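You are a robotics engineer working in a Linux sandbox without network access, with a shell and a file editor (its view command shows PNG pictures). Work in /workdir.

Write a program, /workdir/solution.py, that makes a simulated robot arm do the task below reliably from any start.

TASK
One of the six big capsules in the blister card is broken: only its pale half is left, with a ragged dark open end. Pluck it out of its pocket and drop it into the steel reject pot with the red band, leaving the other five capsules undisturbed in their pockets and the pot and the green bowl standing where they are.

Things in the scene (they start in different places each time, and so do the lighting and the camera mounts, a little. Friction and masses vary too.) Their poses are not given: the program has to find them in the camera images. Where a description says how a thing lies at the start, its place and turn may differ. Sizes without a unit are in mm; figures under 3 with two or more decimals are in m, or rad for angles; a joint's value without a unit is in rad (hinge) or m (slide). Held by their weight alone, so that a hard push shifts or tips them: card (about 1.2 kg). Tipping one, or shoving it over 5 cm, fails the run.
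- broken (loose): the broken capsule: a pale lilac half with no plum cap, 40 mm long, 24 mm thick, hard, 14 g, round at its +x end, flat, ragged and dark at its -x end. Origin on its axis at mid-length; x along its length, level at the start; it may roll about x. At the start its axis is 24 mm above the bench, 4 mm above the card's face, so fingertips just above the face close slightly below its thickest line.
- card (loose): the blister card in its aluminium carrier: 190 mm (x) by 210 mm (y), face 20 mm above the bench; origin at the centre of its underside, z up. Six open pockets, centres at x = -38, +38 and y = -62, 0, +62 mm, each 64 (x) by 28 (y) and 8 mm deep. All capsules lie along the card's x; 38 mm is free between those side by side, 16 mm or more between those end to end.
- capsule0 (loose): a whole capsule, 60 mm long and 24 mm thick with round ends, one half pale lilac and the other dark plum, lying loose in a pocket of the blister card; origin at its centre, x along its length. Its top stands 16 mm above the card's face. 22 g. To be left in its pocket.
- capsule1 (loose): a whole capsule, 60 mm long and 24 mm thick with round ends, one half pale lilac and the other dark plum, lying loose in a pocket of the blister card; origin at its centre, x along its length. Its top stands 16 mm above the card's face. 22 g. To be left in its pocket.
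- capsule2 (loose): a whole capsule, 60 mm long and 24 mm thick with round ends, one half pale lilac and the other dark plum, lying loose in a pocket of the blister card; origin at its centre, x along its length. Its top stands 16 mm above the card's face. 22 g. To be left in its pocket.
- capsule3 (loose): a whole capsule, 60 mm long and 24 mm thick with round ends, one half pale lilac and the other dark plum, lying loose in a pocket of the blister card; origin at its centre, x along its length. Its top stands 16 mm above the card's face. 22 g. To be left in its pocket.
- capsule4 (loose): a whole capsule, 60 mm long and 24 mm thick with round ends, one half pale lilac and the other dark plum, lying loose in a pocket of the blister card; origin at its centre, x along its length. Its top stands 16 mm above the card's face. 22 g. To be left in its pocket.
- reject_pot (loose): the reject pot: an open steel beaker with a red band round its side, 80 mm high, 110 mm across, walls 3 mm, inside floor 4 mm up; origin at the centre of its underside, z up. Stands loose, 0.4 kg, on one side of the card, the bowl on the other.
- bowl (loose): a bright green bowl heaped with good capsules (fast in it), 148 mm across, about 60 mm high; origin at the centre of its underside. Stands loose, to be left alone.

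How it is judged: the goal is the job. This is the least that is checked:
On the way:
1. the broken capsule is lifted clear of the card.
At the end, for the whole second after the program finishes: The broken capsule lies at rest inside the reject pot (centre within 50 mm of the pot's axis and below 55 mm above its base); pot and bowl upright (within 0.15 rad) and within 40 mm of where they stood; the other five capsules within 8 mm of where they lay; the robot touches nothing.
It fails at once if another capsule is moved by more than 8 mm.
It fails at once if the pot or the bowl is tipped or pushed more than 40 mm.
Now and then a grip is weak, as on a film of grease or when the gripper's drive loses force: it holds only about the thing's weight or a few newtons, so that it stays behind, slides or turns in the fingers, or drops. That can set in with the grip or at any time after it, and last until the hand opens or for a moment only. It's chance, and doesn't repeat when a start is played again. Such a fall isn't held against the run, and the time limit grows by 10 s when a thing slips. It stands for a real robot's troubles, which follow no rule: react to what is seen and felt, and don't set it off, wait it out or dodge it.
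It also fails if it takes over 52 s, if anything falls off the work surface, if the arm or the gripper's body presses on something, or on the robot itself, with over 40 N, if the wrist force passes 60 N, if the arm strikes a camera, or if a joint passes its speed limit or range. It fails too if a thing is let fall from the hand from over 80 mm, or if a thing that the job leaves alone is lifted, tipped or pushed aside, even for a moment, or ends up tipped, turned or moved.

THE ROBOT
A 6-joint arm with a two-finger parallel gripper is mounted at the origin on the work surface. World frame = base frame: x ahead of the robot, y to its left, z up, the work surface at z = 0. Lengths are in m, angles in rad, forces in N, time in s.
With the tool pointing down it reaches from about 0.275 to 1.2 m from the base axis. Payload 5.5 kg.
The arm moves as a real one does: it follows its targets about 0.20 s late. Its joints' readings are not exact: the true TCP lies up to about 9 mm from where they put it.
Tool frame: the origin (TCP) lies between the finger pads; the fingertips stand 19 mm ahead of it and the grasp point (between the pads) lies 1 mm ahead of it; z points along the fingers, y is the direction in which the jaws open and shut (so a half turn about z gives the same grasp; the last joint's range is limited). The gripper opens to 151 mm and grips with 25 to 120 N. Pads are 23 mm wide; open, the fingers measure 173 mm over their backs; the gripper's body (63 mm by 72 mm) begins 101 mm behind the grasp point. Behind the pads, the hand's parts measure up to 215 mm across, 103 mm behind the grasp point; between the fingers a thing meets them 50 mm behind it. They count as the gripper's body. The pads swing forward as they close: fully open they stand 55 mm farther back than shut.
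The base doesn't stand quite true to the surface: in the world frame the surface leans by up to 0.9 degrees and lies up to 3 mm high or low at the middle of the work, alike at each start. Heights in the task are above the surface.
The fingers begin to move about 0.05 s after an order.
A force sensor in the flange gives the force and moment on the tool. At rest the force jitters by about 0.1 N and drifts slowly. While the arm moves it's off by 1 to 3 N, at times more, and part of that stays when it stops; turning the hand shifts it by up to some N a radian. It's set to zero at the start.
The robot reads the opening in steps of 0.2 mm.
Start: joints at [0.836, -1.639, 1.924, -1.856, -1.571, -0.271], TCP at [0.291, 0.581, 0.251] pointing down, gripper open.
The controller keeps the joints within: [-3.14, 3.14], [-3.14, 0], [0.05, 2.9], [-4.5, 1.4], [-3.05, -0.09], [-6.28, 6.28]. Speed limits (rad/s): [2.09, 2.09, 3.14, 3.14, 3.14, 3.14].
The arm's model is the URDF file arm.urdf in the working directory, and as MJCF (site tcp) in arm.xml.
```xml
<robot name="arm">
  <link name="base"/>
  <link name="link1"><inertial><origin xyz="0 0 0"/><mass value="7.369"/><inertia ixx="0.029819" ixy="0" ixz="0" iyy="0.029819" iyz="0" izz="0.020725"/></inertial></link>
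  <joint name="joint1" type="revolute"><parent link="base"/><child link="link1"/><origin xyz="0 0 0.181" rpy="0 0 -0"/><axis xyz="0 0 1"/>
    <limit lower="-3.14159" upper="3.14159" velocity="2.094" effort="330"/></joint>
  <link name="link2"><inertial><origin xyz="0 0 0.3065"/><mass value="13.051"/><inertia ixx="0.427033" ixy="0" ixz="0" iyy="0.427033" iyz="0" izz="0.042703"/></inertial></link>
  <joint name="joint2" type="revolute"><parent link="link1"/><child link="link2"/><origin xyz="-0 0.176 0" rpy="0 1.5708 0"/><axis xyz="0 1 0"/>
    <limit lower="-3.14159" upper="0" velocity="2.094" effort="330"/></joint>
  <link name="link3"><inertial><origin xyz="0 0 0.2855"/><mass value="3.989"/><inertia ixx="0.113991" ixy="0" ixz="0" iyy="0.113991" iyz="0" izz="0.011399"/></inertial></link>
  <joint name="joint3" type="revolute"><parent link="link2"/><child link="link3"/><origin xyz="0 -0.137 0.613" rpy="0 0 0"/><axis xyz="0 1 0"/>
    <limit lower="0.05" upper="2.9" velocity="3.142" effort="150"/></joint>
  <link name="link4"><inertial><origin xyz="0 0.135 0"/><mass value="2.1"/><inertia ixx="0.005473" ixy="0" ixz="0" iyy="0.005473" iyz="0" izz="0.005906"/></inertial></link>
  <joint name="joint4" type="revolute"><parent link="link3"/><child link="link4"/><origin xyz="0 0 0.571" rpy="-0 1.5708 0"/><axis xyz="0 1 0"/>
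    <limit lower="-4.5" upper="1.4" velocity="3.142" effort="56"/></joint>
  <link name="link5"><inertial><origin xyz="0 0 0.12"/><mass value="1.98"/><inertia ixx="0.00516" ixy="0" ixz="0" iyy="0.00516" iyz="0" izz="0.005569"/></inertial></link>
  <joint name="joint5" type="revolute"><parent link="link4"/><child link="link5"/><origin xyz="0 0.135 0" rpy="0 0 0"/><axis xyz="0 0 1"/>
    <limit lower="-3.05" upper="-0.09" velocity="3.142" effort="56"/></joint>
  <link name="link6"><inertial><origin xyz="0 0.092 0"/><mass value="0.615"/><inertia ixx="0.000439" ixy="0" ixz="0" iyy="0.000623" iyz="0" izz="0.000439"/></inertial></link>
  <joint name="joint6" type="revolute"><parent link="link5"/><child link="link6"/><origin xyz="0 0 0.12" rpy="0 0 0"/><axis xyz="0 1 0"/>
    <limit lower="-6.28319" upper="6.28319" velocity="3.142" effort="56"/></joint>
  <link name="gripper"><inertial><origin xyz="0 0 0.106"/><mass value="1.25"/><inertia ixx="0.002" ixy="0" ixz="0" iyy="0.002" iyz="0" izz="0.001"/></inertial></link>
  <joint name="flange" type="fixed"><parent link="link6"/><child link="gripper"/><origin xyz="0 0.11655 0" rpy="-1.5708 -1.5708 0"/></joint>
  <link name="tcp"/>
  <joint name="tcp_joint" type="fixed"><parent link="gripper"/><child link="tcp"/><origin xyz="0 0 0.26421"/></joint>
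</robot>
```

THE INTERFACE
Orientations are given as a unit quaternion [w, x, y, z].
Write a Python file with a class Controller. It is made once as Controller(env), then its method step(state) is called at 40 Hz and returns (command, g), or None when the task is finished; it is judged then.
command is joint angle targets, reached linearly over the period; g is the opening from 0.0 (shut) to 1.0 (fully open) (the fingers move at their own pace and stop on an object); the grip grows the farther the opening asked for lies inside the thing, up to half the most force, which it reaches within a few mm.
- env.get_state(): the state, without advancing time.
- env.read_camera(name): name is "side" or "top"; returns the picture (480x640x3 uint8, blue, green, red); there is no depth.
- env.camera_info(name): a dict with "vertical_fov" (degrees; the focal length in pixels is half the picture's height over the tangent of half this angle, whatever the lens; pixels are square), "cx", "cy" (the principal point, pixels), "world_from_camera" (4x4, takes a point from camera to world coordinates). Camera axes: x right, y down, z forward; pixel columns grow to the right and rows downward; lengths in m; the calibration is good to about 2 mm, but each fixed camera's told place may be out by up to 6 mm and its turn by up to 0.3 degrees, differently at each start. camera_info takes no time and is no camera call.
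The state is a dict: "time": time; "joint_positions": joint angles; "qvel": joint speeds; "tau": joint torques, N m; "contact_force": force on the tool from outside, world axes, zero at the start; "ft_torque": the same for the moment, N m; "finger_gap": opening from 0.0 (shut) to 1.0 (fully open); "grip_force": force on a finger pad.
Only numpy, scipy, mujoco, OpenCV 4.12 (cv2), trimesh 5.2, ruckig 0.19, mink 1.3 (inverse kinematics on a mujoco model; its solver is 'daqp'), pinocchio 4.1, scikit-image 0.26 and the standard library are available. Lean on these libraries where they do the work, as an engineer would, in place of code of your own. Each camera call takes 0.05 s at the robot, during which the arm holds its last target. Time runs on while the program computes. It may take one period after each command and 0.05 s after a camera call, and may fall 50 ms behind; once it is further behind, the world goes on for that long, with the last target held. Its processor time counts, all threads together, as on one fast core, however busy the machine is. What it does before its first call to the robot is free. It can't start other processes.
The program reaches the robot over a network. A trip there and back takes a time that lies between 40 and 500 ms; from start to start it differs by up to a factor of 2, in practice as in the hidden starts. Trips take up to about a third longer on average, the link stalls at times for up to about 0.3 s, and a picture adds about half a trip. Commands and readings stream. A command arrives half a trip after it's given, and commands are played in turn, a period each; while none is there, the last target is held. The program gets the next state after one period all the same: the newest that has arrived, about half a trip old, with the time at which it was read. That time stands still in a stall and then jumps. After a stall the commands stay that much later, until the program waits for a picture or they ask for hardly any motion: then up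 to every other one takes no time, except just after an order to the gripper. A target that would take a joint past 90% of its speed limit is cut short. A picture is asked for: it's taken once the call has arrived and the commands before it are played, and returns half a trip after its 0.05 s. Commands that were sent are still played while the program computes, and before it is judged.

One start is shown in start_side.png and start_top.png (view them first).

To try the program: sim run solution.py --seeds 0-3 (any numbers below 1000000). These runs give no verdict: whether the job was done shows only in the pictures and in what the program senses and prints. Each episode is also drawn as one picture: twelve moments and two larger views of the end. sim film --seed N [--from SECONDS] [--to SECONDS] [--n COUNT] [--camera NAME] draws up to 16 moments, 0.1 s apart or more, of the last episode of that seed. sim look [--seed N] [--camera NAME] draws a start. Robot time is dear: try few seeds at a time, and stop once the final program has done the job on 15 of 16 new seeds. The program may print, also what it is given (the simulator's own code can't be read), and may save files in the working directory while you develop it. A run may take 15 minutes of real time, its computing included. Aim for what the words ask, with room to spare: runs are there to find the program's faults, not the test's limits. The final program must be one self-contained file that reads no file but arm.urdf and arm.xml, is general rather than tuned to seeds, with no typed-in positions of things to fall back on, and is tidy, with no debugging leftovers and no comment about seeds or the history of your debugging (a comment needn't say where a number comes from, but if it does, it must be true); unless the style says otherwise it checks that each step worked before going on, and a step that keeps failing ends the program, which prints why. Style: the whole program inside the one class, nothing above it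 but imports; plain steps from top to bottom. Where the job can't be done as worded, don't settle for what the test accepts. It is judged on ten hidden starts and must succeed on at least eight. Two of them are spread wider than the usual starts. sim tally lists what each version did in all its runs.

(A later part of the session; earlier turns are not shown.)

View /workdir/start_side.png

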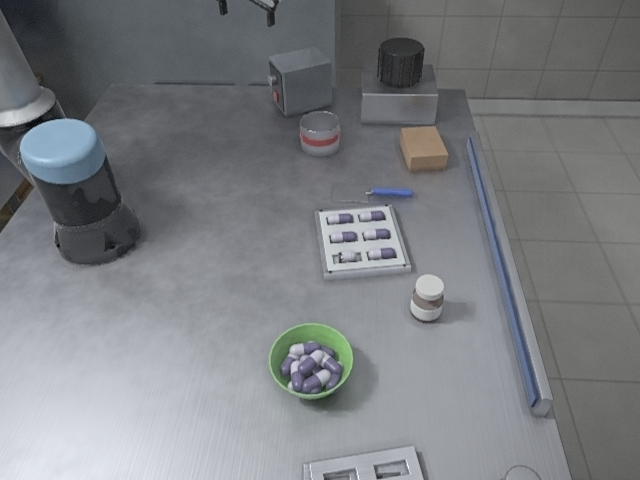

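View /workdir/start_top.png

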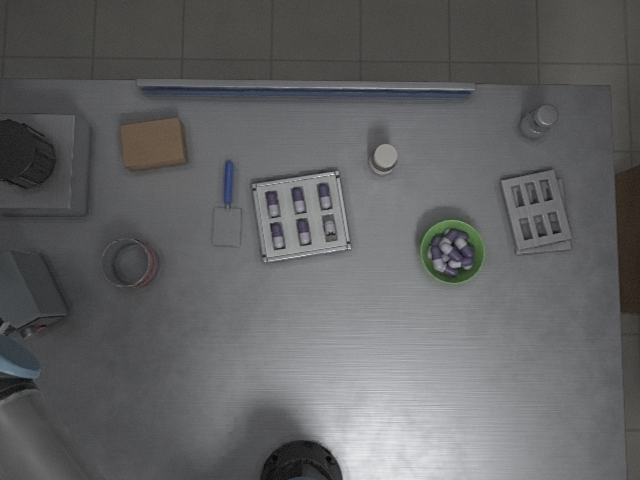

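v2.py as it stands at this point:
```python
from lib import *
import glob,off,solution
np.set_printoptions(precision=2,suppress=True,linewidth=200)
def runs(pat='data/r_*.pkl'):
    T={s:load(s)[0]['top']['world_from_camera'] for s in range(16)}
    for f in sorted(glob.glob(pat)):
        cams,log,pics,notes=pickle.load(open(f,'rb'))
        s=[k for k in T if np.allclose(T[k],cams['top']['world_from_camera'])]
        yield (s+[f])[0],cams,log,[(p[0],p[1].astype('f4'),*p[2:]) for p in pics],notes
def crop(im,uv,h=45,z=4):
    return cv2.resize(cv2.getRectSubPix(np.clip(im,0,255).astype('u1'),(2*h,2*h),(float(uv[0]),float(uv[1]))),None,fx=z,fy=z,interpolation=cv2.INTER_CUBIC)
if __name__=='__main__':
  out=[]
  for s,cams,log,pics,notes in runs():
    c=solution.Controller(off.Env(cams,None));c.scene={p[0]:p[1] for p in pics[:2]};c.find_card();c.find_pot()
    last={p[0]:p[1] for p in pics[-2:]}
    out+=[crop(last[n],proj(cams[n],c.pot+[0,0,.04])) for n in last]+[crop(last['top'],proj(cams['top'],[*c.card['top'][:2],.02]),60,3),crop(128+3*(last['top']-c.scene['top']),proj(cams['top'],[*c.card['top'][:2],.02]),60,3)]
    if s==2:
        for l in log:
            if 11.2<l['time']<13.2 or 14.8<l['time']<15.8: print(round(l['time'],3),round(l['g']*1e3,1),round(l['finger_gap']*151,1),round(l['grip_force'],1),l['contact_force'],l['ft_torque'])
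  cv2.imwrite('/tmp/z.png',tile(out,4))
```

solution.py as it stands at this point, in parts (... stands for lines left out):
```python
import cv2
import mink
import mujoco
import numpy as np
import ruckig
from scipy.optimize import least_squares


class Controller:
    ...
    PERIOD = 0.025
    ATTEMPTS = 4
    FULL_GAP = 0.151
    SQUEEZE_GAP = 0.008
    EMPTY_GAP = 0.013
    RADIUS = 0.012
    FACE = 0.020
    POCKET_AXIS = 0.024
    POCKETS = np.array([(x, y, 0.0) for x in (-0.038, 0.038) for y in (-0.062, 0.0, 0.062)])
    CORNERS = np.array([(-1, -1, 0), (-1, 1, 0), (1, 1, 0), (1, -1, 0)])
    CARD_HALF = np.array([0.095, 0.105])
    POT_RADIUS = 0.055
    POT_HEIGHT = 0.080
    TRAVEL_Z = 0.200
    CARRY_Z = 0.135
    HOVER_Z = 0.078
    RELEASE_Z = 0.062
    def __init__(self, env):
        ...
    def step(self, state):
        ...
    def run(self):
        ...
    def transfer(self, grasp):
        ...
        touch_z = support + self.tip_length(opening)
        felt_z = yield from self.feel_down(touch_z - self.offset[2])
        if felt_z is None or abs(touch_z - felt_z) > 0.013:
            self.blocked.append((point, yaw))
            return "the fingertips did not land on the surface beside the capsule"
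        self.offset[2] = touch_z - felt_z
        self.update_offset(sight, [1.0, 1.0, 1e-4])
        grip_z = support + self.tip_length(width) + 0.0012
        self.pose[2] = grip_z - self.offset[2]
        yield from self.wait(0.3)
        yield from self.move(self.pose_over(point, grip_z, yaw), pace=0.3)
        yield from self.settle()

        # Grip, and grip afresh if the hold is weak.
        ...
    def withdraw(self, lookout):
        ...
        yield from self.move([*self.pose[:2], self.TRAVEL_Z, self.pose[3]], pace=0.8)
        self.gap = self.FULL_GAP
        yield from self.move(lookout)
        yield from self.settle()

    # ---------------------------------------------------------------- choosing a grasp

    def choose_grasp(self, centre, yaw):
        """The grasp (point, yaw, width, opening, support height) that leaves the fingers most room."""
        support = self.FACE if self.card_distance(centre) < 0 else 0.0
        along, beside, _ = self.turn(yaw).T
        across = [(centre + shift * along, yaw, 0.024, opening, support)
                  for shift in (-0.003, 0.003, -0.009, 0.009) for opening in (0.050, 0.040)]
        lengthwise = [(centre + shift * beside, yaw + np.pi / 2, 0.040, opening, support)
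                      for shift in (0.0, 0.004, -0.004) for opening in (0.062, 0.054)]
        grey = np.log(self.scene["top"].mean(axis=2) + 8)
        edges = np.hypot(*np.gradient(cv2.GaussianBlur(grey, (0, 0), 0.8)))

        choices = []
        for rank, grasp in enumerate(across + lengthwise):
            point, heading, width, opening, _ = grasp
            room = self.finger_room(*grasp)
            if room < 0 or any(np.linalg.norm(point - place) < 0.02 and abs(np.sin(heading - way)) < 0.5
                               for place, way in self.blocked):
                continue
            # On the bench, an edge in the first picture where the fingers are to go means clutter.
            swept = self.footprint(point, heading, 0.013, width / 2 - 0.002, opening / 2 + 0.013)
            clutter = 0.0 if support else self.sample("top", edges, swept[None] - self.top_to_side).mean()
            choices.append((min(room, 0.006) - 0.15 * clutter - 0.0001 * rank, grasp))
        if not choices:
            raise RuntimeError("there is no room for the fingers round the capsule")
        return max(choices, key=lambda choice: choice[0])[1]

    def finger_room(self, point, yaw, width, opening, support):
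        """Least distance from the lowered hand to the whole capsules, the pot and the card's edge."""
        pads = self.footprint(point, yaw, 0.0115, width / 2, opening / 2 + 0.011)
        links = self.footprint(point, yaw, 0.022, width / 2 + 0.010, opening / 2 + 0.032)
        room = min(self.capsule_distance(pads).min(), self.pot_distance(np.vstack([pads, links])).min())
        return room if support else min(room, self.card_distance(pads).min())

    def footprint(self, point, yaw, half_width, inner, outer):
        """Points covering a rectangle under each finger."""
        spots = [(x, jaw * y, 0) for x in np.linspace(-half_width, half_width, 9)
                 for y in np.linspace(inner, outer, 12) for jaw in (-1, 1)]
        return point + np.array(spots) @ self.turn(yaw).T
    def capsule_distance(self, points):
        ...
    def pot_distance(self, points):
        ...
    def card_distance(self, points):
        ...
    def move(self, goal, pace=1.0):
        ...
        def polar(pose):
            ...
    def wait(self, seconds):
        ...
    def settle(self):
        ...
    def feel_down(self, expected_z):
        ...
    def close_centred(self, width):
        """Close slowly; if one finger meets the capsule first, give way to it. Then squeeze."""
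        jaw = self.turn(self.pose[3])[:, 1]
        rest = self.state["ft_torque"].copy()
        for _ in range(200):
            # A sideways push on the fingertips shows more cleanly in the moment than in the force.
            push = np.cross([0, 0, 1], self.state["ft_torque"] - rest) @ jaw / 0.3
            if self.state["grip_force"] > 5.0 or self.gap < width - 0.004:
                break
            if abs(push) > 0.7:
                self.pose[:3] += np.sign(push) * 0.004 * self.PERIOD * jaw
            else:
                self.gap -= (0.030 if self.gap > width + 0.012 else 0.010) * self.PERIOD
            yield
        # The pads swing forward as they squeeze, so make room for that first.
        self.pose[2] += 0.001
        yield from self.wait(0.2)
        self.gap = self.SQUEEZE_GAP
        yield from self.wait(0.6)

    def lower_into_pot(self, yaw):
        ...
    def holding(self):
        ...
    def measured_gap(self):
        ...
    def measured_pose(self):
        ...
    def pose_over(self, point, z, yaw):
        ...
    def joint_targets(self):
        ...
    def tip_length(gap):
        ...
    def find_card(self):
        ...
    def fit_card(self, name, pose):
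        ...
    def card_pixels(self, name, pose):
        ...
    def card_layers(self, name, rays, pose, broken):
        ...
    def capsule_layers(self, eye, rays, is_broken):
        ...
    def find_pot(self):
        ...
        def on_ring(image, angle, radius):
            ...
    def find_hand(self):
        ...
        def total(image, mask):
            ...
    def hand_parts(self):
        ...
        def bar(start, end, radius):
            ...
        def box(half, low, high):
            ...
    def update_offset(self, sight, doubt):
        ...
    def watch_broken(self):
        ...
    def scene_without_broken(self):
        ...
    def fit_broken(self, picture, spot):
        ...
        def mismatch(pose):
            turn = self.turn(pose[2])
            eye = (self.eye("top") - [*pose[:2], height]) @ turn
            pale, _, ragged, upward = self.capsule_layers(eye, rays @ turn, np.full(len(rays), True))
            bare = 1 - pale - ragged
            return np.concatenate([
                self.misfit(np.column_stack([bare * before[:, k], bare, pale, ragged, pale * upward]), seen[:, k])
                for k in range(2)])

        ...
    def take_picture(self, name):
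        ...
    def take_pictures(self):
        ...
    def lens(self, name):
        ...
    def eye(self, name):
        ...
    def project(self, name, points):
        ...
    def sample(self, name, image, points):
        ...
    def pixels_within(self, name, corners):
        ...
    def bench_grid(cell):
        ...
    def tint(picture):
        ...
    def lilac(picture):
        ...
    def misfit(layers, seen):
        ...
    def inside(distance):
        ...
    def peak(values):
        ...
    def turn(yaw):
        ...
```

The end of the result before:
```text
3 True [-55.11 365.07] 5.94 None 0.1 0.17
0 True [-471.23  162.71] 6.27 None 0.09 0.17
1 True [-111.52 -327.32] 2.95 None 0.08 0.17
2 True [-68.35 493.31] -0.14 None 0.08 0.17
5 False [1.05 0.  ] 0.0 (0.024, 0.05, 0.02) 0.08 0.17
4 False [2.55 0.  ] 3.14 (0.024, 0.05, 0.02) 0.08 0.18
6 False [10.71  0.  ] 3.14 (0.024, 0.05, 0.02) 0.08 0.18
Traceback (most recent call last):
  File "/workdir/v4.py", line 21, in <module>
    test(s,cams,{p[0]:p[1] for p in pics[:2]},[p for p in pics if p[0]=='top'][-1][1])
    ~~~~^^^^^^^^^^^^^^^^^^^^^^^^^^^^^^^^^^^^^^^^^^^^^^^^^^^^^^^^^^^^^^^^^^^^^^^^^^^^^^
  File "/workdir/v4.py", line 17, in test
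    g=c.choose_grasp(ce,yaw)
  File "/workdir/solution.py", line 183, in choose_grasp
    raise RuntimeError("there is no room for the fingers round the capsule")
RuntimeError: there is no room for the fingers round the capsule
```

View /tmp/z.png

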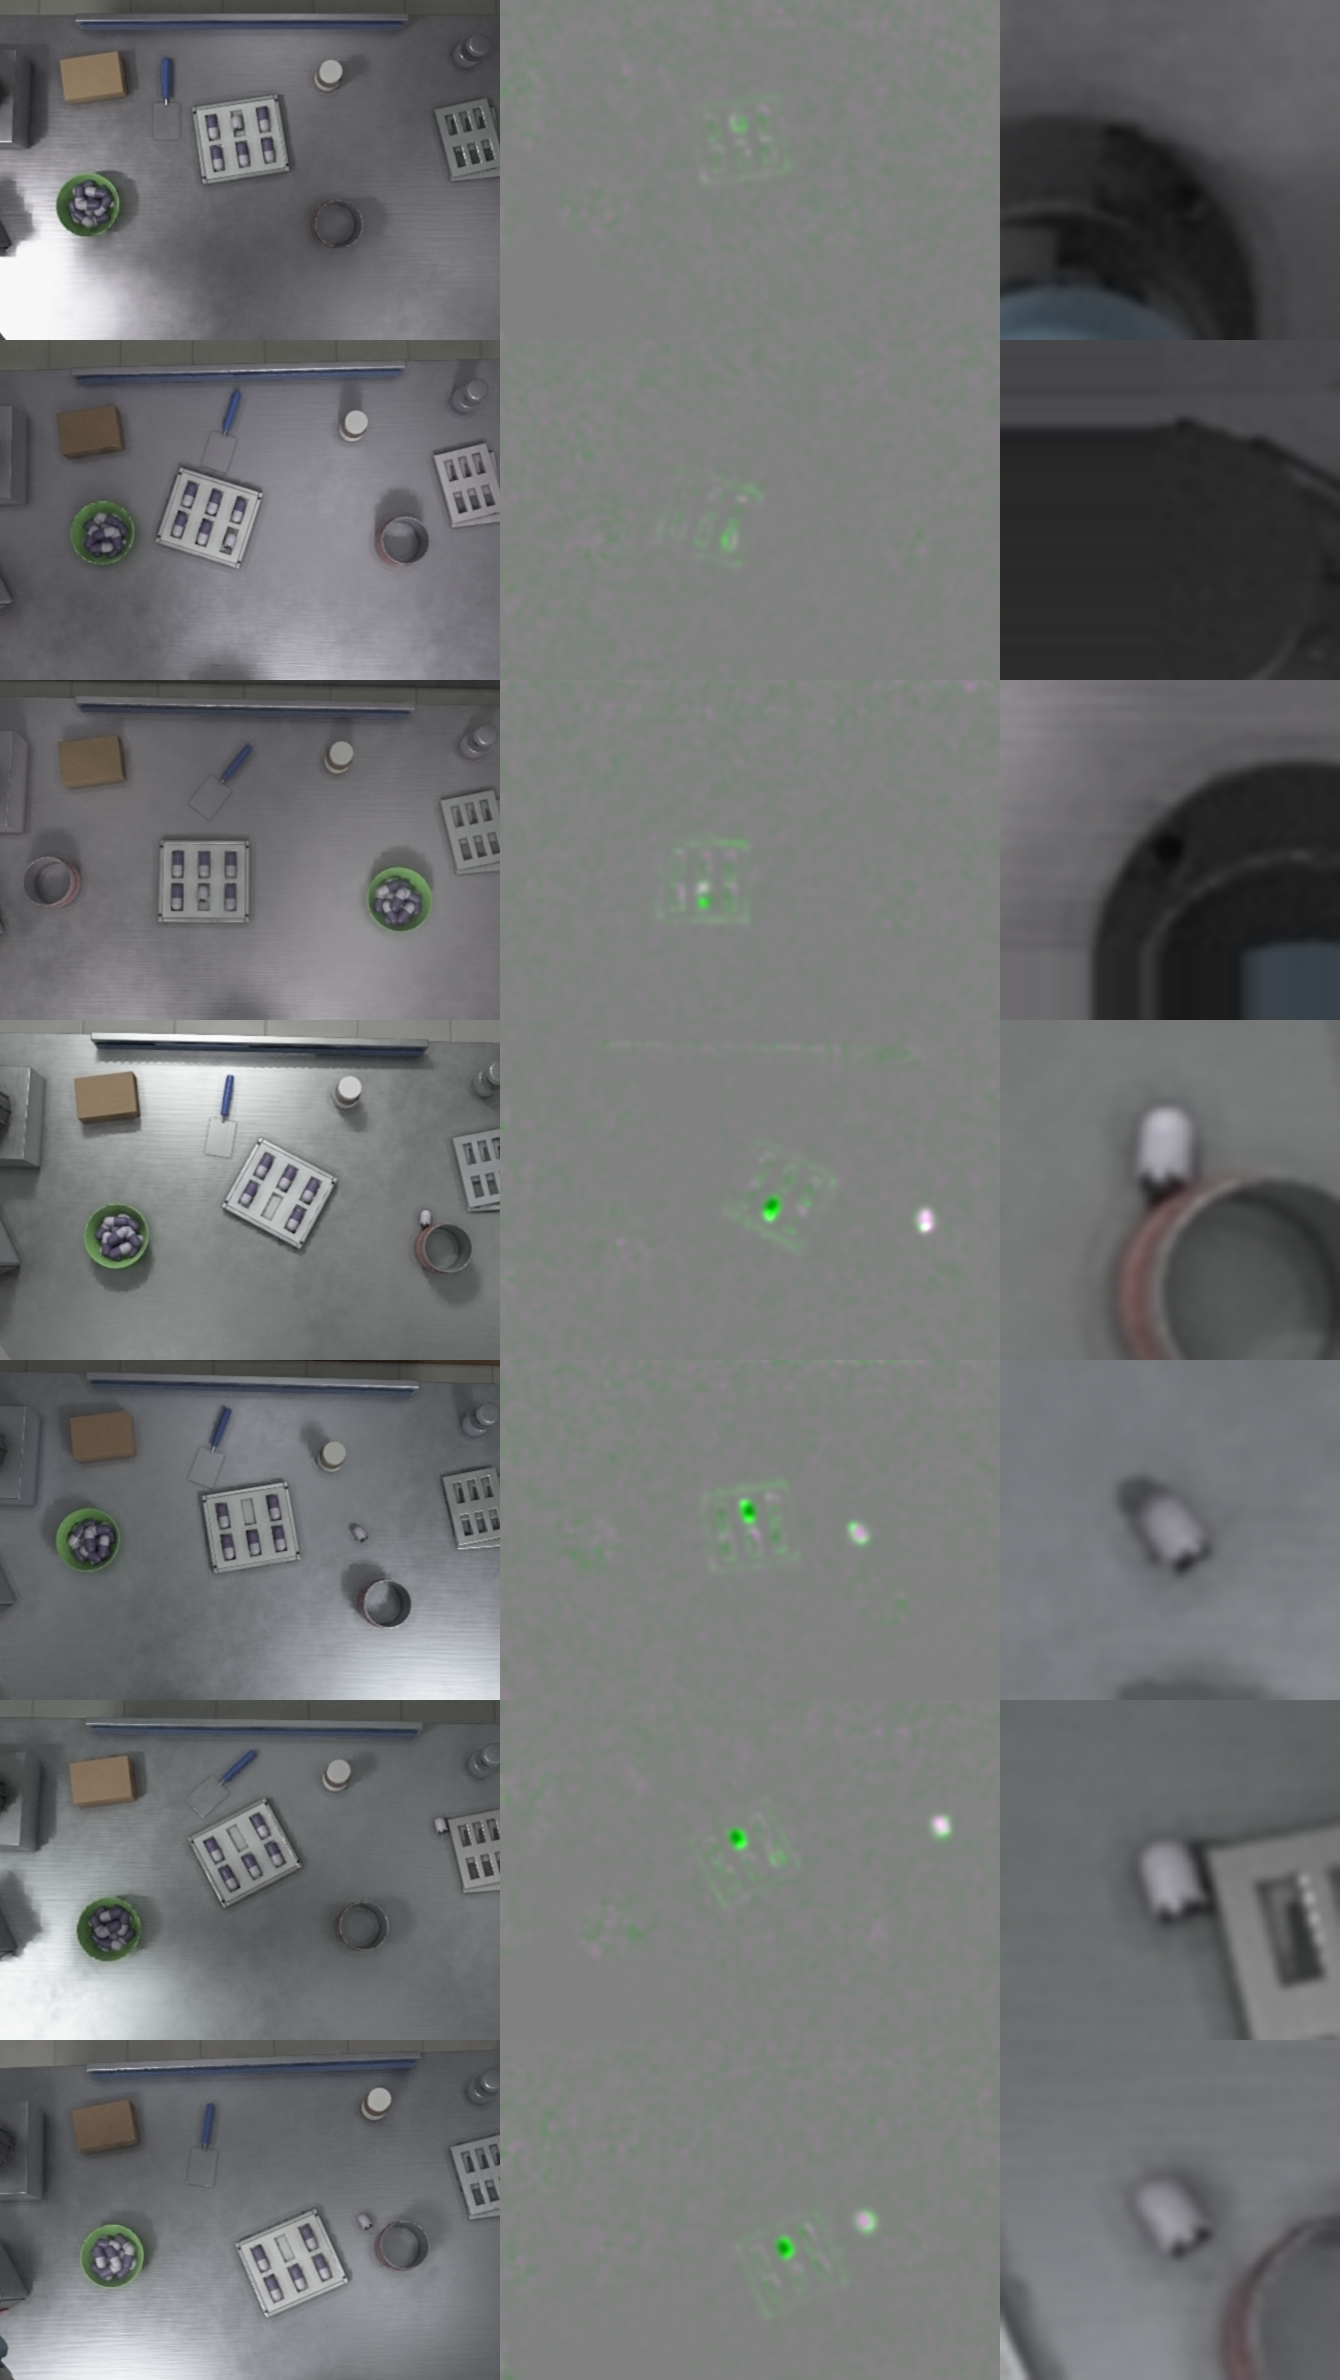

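```bash
cd /workdir; cat > ed.py <<'E'
s=open('solution.py').read()
def between(a,b,new):
    global s
    i=s.index(a);j=s.index(b,i);s=s[:i]+new+s[j:]
def rep(a,b):
    global s
    assert s.count(a)==1,(a,s.count(a)); s=s.replace(a,b)
def save(): open('solution.py','w').write(s)
E
python - <<'E'
from ed import *
between("    def choose_grasp","    def finger_room",'''    def choose_grasp(self, centre, yaw):
        """The grasp (point, yaw, width, opening, support height) that leaves the fingers most room.

        Across the capsule is best, end to end next; askew it has to swing into line as the fingers close.
        """
        support = self.FACE if self.card_distance(centre) < 0 else 0.0
        middle = centre - 0.003 * self.turn(yaw)[:, 0]
        grey = np.log(self.scene["top"].mean(axis=2) + 8)
        edges = np.hypot(*np.gradient(cv2.GaussianBlur(grey, (0, 0), 0.8)))

        choices = []
        for skew in np.arange(12) * np.pi / 12:
            heading = yaw + skew
            if any(np.linalg.norm(middle - place) < 0.02 and abs(np.sin(heading - way)) < 0.6
                   for place, way in self.blocked):
                continue
            width = self.RADIUS * (1 + abs(np.cos(skew))) + 0.028 * np.sin(skew)
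            for shift, spare in product((0.0, 0.004, -0.004, 0.008, -0.008), (0.026, 0.016)):
                point = middle + shift * self.turn(heading)[:, 0]
                grasp = (point, heading, width, width + spare, support)
                room = self.finger_room(*grasp)
                # On the bench, an edge in the first picture where the fingers are to go means clutter.
                swept = self.footprint(point, heading, 0.013, width / 2 - 0.002, (width + spare) / 2 + 0.013)
                clutter = 0.0 if support else self.sample("top", edges, swept[None] - self.top_to_side).mean()
                merit = (min(room, 0.006) - 0.2 * clutter + 0.1 * spare - 0.25 * abs(shift)
                         - 0.001 * np.sin(skew) - 0.002 * abs(np.sin(2 * skew)))
                if room > 0:
                    choices.append((merit, grasp))
        if not choices:
            raise RuntimeError("there is no room for the fingers round the capsule")
        return max(choices, key=lambda choice: choice[0])[1]

''')
rep("import cv2\n","from itertools import product\n\nimport cv2\n")
rep("self.tip_length(width) + 0.0012","self.tip_length(2 * self.RADIUS) + 0.0012")
rep("self.gap < width - 0.004:","self.gap < 2 * self.RADIUS - 0.004:")
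between("            bare = 1 - pale - ragged\n            return np.conc","\n        fits =",'''            bare = 1 - pale - ragged
            return np.concatenate([
                self.misfit(np.column_stack([bare * before[:, k], pale + RG * ragged, pale * upward]+([bare] if BARE else [])), seen[:, k])
                for k in range(2)])
''')
save()
E
cat > v5.py <<'E'
from v2 import *
C=[]
f=lambda a:cv2.GaussianBlur(a.astype('f4'),(0,0),.6)
D=[(cams,{p[0]:p[1] for p in pics[:2]},[p for p in pics if p[0]=='top'][-1][1]) for s,cams,log,pics,notes in runs()]
for s in range(16):
    info,im,im2=load(s);D.append((info,{k:f(im[k]) for k in im},f(im2['top'])))
for cams,scene,last in D:
    c=solution.Controller(off.Env(cams,None));c.scene=scene;c.find_card();c.find_pot()
    c.take_picture=lambda n:last;c.wait=lambda t:iter(())
    try: next(c.watch_broken())
    except StopIteration as e: C.append((c,*e.value))
for solution.RG in (0,.2,.4):
  for solution.BARE in (0,1):
    R=[]
    for c,pic,spot in C:
        ce,yaw=c.fit_broken(pic,spot);R.append((((ce-c.pocket_centres[c.broken])@c.turn(c.card['side'][2])*1e3)[0],(yaw-c.card['side'][2]+1.57)%6.283-1.57))
    R=np.array(R);print(solution.RG,solution.BARE,R[:,1].round(1),R[11:,0].round())
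E
OMP_NUM_THREADS=1 OPENBLAS_NUM_THREADS=1 python v5.py
```

```text
0 0 [-0.3 -0.  -0.1 -0.1  0.   3.1  3.1  2.4  0.5  0.   0.3  0.   0.   0.   0.   3.1  0.   3.1  0.   0.   0.   0.   0.   0.   0.   0.   0. ] [-0.  2. -1.  1.  2. -0.  3.  0.  1.  0.  1.  2. -0.  2. -1. -1.]
0 1 [-0.3 -0.  -0.1 -0.1  0.   3.1  3.1  2.4  0.5 -0.   0.3  0.   0.   0.   0.   0.   0.   0.   0.   0.   0.   0.   0.   0.   0.   0.   0. ] [-0.  2. -1.  1.  2. -0.  1.  0.  1.  0.  1.  1. -0.  2. -1. -1.]
0.2 0 [-0.3 -0.  -0.1 -0.2  0.   3.1  3.1  2.3  0.5 -0.   0.3  0.   0.   0.   0.   0.   0.   3.1  0.   0.   0.   0.   0.   0.   0.   0.   0. ] [-0.  2. -1.  1.  2. -0.  3. -0.  1.  0.  1.  1.  0.  2. -1. -1.]
0.2 1 [-0.3 -0.  -0.1 -0.2  0.   3.1  3.1  2.3  0.5 -0.   0.3  0.   0.   0.   0.   0.   0.   0.   0.   0.   0.   0.   0.   0.   0.   0.   0. ] [-0.  2. -1.  1.  2. -0.  1. -0.  1.  0.  1.  1. -0.  1. -1. -1.]
0.4 0 [-0.3 -0.   2.9 -0.2  0.   3.1  3.1 -0.6  0.5 -0.1  0.3  0.   0.   0.   0.   0.   0.   3.1  0.   0.   0.   0.   0.   0.   0.   0.   0. ] [-0.  1. -1.  0.  1. -0.  3. -0.  1. -0.  1.  1.  0.  2. -1. -2.]
0.4 1 [-0.3 -0.   2.9 -0.   0.   3.1  3.1 -0.6  0.5 -0.1  0.3  0.   0.   0.   0.   0.   0.   0.   0.   0.   0.   0.   0.   0.   0.   0.   0. ] [-0.  2. -1.  0.  2. -0.  1. -0.  1.  0.  1.  1.  0.  1. -1. -2.]
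```

```bash
cd /workdir; sed -i 's/^out=\[\]/out=[];solution.RG=.1;solution.BARE=1/' v4.py; OMP_NUM_THREADS=1 OPENBLAS_NUM_THREADS=1 python v4.py
```

View /tmp/z.png

```text
3 True [-54.38 366.69] 5.98 None 0.07 0.13
0 True [-471.67  162.84] 6.26 None 0.24 0.17
1 True [-113.07 -327.56] -0.07 None 0.08 0.14
2 True [-67.9  493.19] -0.15 None 0.08 0.15
5 False [ 1.13 -0.  ] 0.0 (np.float64(0.024), np.float64(0.05), 0.02) 0.08 0.16
4 False [2.75 0.  ] 3.14 (np.float64(0.024), np.float64(0.05), 0.02) 0.08 0.17
6 False [10.91 -0.  ] 3.14 (np.float64(0.024), np.float64(0.05), 0.02) 0.08 0.15
Traceback (most recent call last):
  File "/workdir/v4.py", line 21, in <module>
    test(s,cams,{p[0]:p[1] for p in pics[:2]},[p for p in pics if p[0]=='top'][-1][1])
    ~~~~^^^^^^^^^^^^^^^^^^^^^^^^^^^^^^^^^^^^^^^^^^^^^^^^^^^^^^^^^^^^^^^^^^^^^^^^^^^^^^
  File "/workdir/v4.py", line 17, in test
    g=c.choose_grasp(ce,yaw)
  File "/workdir/solution.py", line 191, in choose_grasp
    raise RuntimeError("there is no room for the fingers round the capsule")
RuntimeError: there is no room for the fingers round the capsule
```

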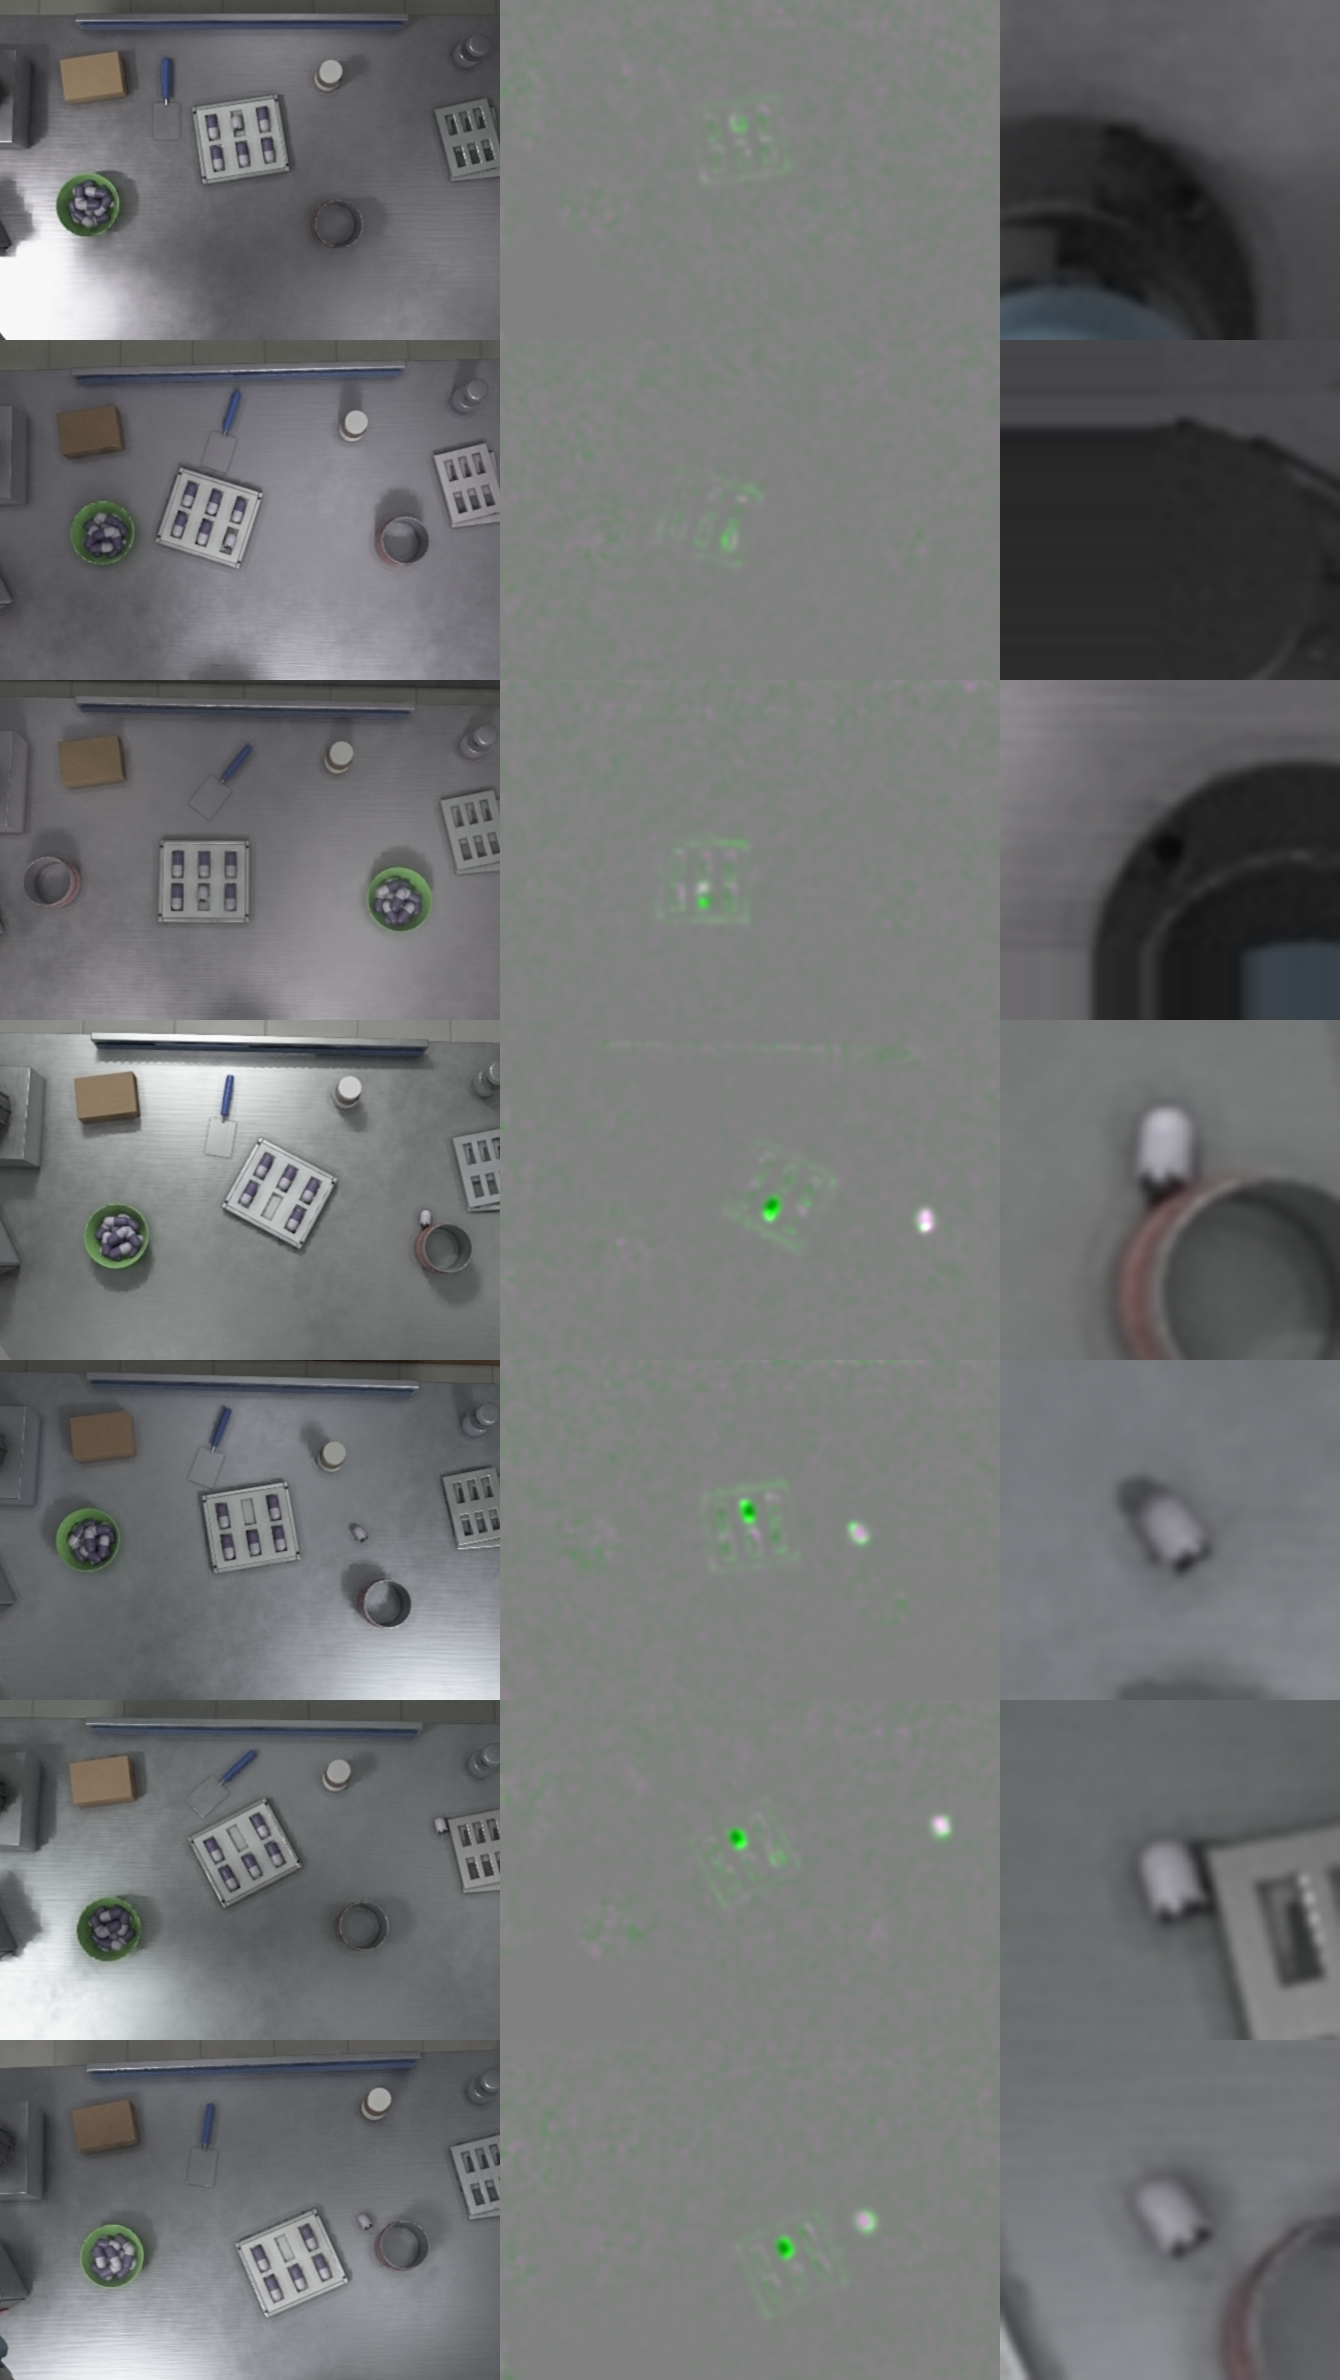

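```bash
cd /workdir; python - <<'E'
s=open('v4.py').read()
s=s.replace("        g=c.choose_grasp(ce,yaw)\n        for p in","        try: g=c.choose_grasp(ce,yaw)\n        except RuntimeError as e: print(e,spot,ce,yaw,c.pot,c.pot_distance(ce));out.append(A);return\n        for p in")
open('v4.py','w').write(s)
E
rm /tmp/z.png; OMP_NUM_THREADS=1 OPENBLAS_NUM_THREADS=1 python v4.py | sed 's/np.float64//g'
```

View /tmp/z.png

```text
3 True [-54.38 366.69] 5.98 None 0.12 0.14
0 True [-471.67  162.84] 6.26 None 0.08 0.18
1 True [-113.07 -327.56] -0.07 None 0.17 0.14
2 True [-67.9  493.19] -0.15 None 0.07 0.15
5 False [ 1.13 -0.  ] 0.0 ((0.024), (0.05), 0.02) 0.07 0.17
4 False [2.75 0.  ] 3.14 ((0.024), (0.05), 0.02) 0.08 0.17
6 False [10.91 -0.  ] 3.14 ((0.024), (0.05), 0.02) 0.08 0.16
there is no room for the fingers round the capsule [ 0.5  -0.4   0.02] [ 0.49 -0.4   0.  ] 1.9042401016661403 [ 0.44 -0.43  0.  ] 0.002643409495678456
8 False [ -92.88 -255.6 ] 0.47 ((0.024), (0.05), 0.0) 0.08 0.17
9 False [-198.89 -443.07] -0.02 ((0.04215175167732416), (0.06815175167732417), 0.0) 0.07 0.14
10 False [ -15.65 -198.18] 0.29 ((0.024), (0.05), 0.0) 0.08 0.15
0 False [-0.3  0. ] 0.0 ((0.024), (0.05), 0.02) 0.08 0.15
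1 False [1.63 0.  ] 0.0 ((0.024), (0.05), 0.02) 0.08 0.17
2 False [-1.  0.] 0.0 ((0.024), (0.05), 0.02) 0.08 0.14
3 False [0.68 0.  ] 0.0 ((0.024), (0.05), 0.02) 0.08 0.15
4 False [1.56 0.  ] 0.0 ((0.024), (0.05), 0.02) 0.07 0.16
5 False [-0.04 -0.  ] 0.0 ((0.024), (0.05), 0.02) 0.07 0.13
6 False [ 1.21 -0.  ] 0.0 ((0.024), (0.05), 0.02) 0.08 0.15
7 False [-0.03 -0.  ] 0.0 ((0.024), (0.05), 0.02) 0.08 0.17
8 False [ 0.6 -0. ] 0.0 ((0.024), (0.05), 0.02) 0.09 0.17
9 False [0.06 0.  ] 0.0 ((0.024), (0.05), 0.02) 0.13 0.19
10 False [1.31 0.  ] 0.0 ((0.024), (0.05), 0.02) 0.16 0.17
11 False [ 1.38 -0.  ] 0.0 ((0.024), (0.05), 0.02) 0.08 0.17
12 False [-0.05  0.  ] 0.0 ((0.024), (0.05), 0.02) 0.08 0.16
13 False [1.73 0.  ] 0.0 ((0.024), (0.05), 0.02) 0.11 0.16
14 False [-1.14 -0.  ] 0.0 ((0.024), (0.05), 0.02) 0.08 0.17
15 False [-1.2 -0. ] 0.0 ((0.024), (0.05), 0.02) 0.07 0.14
bottle top [ 744.56 -238.7    79.48]
```

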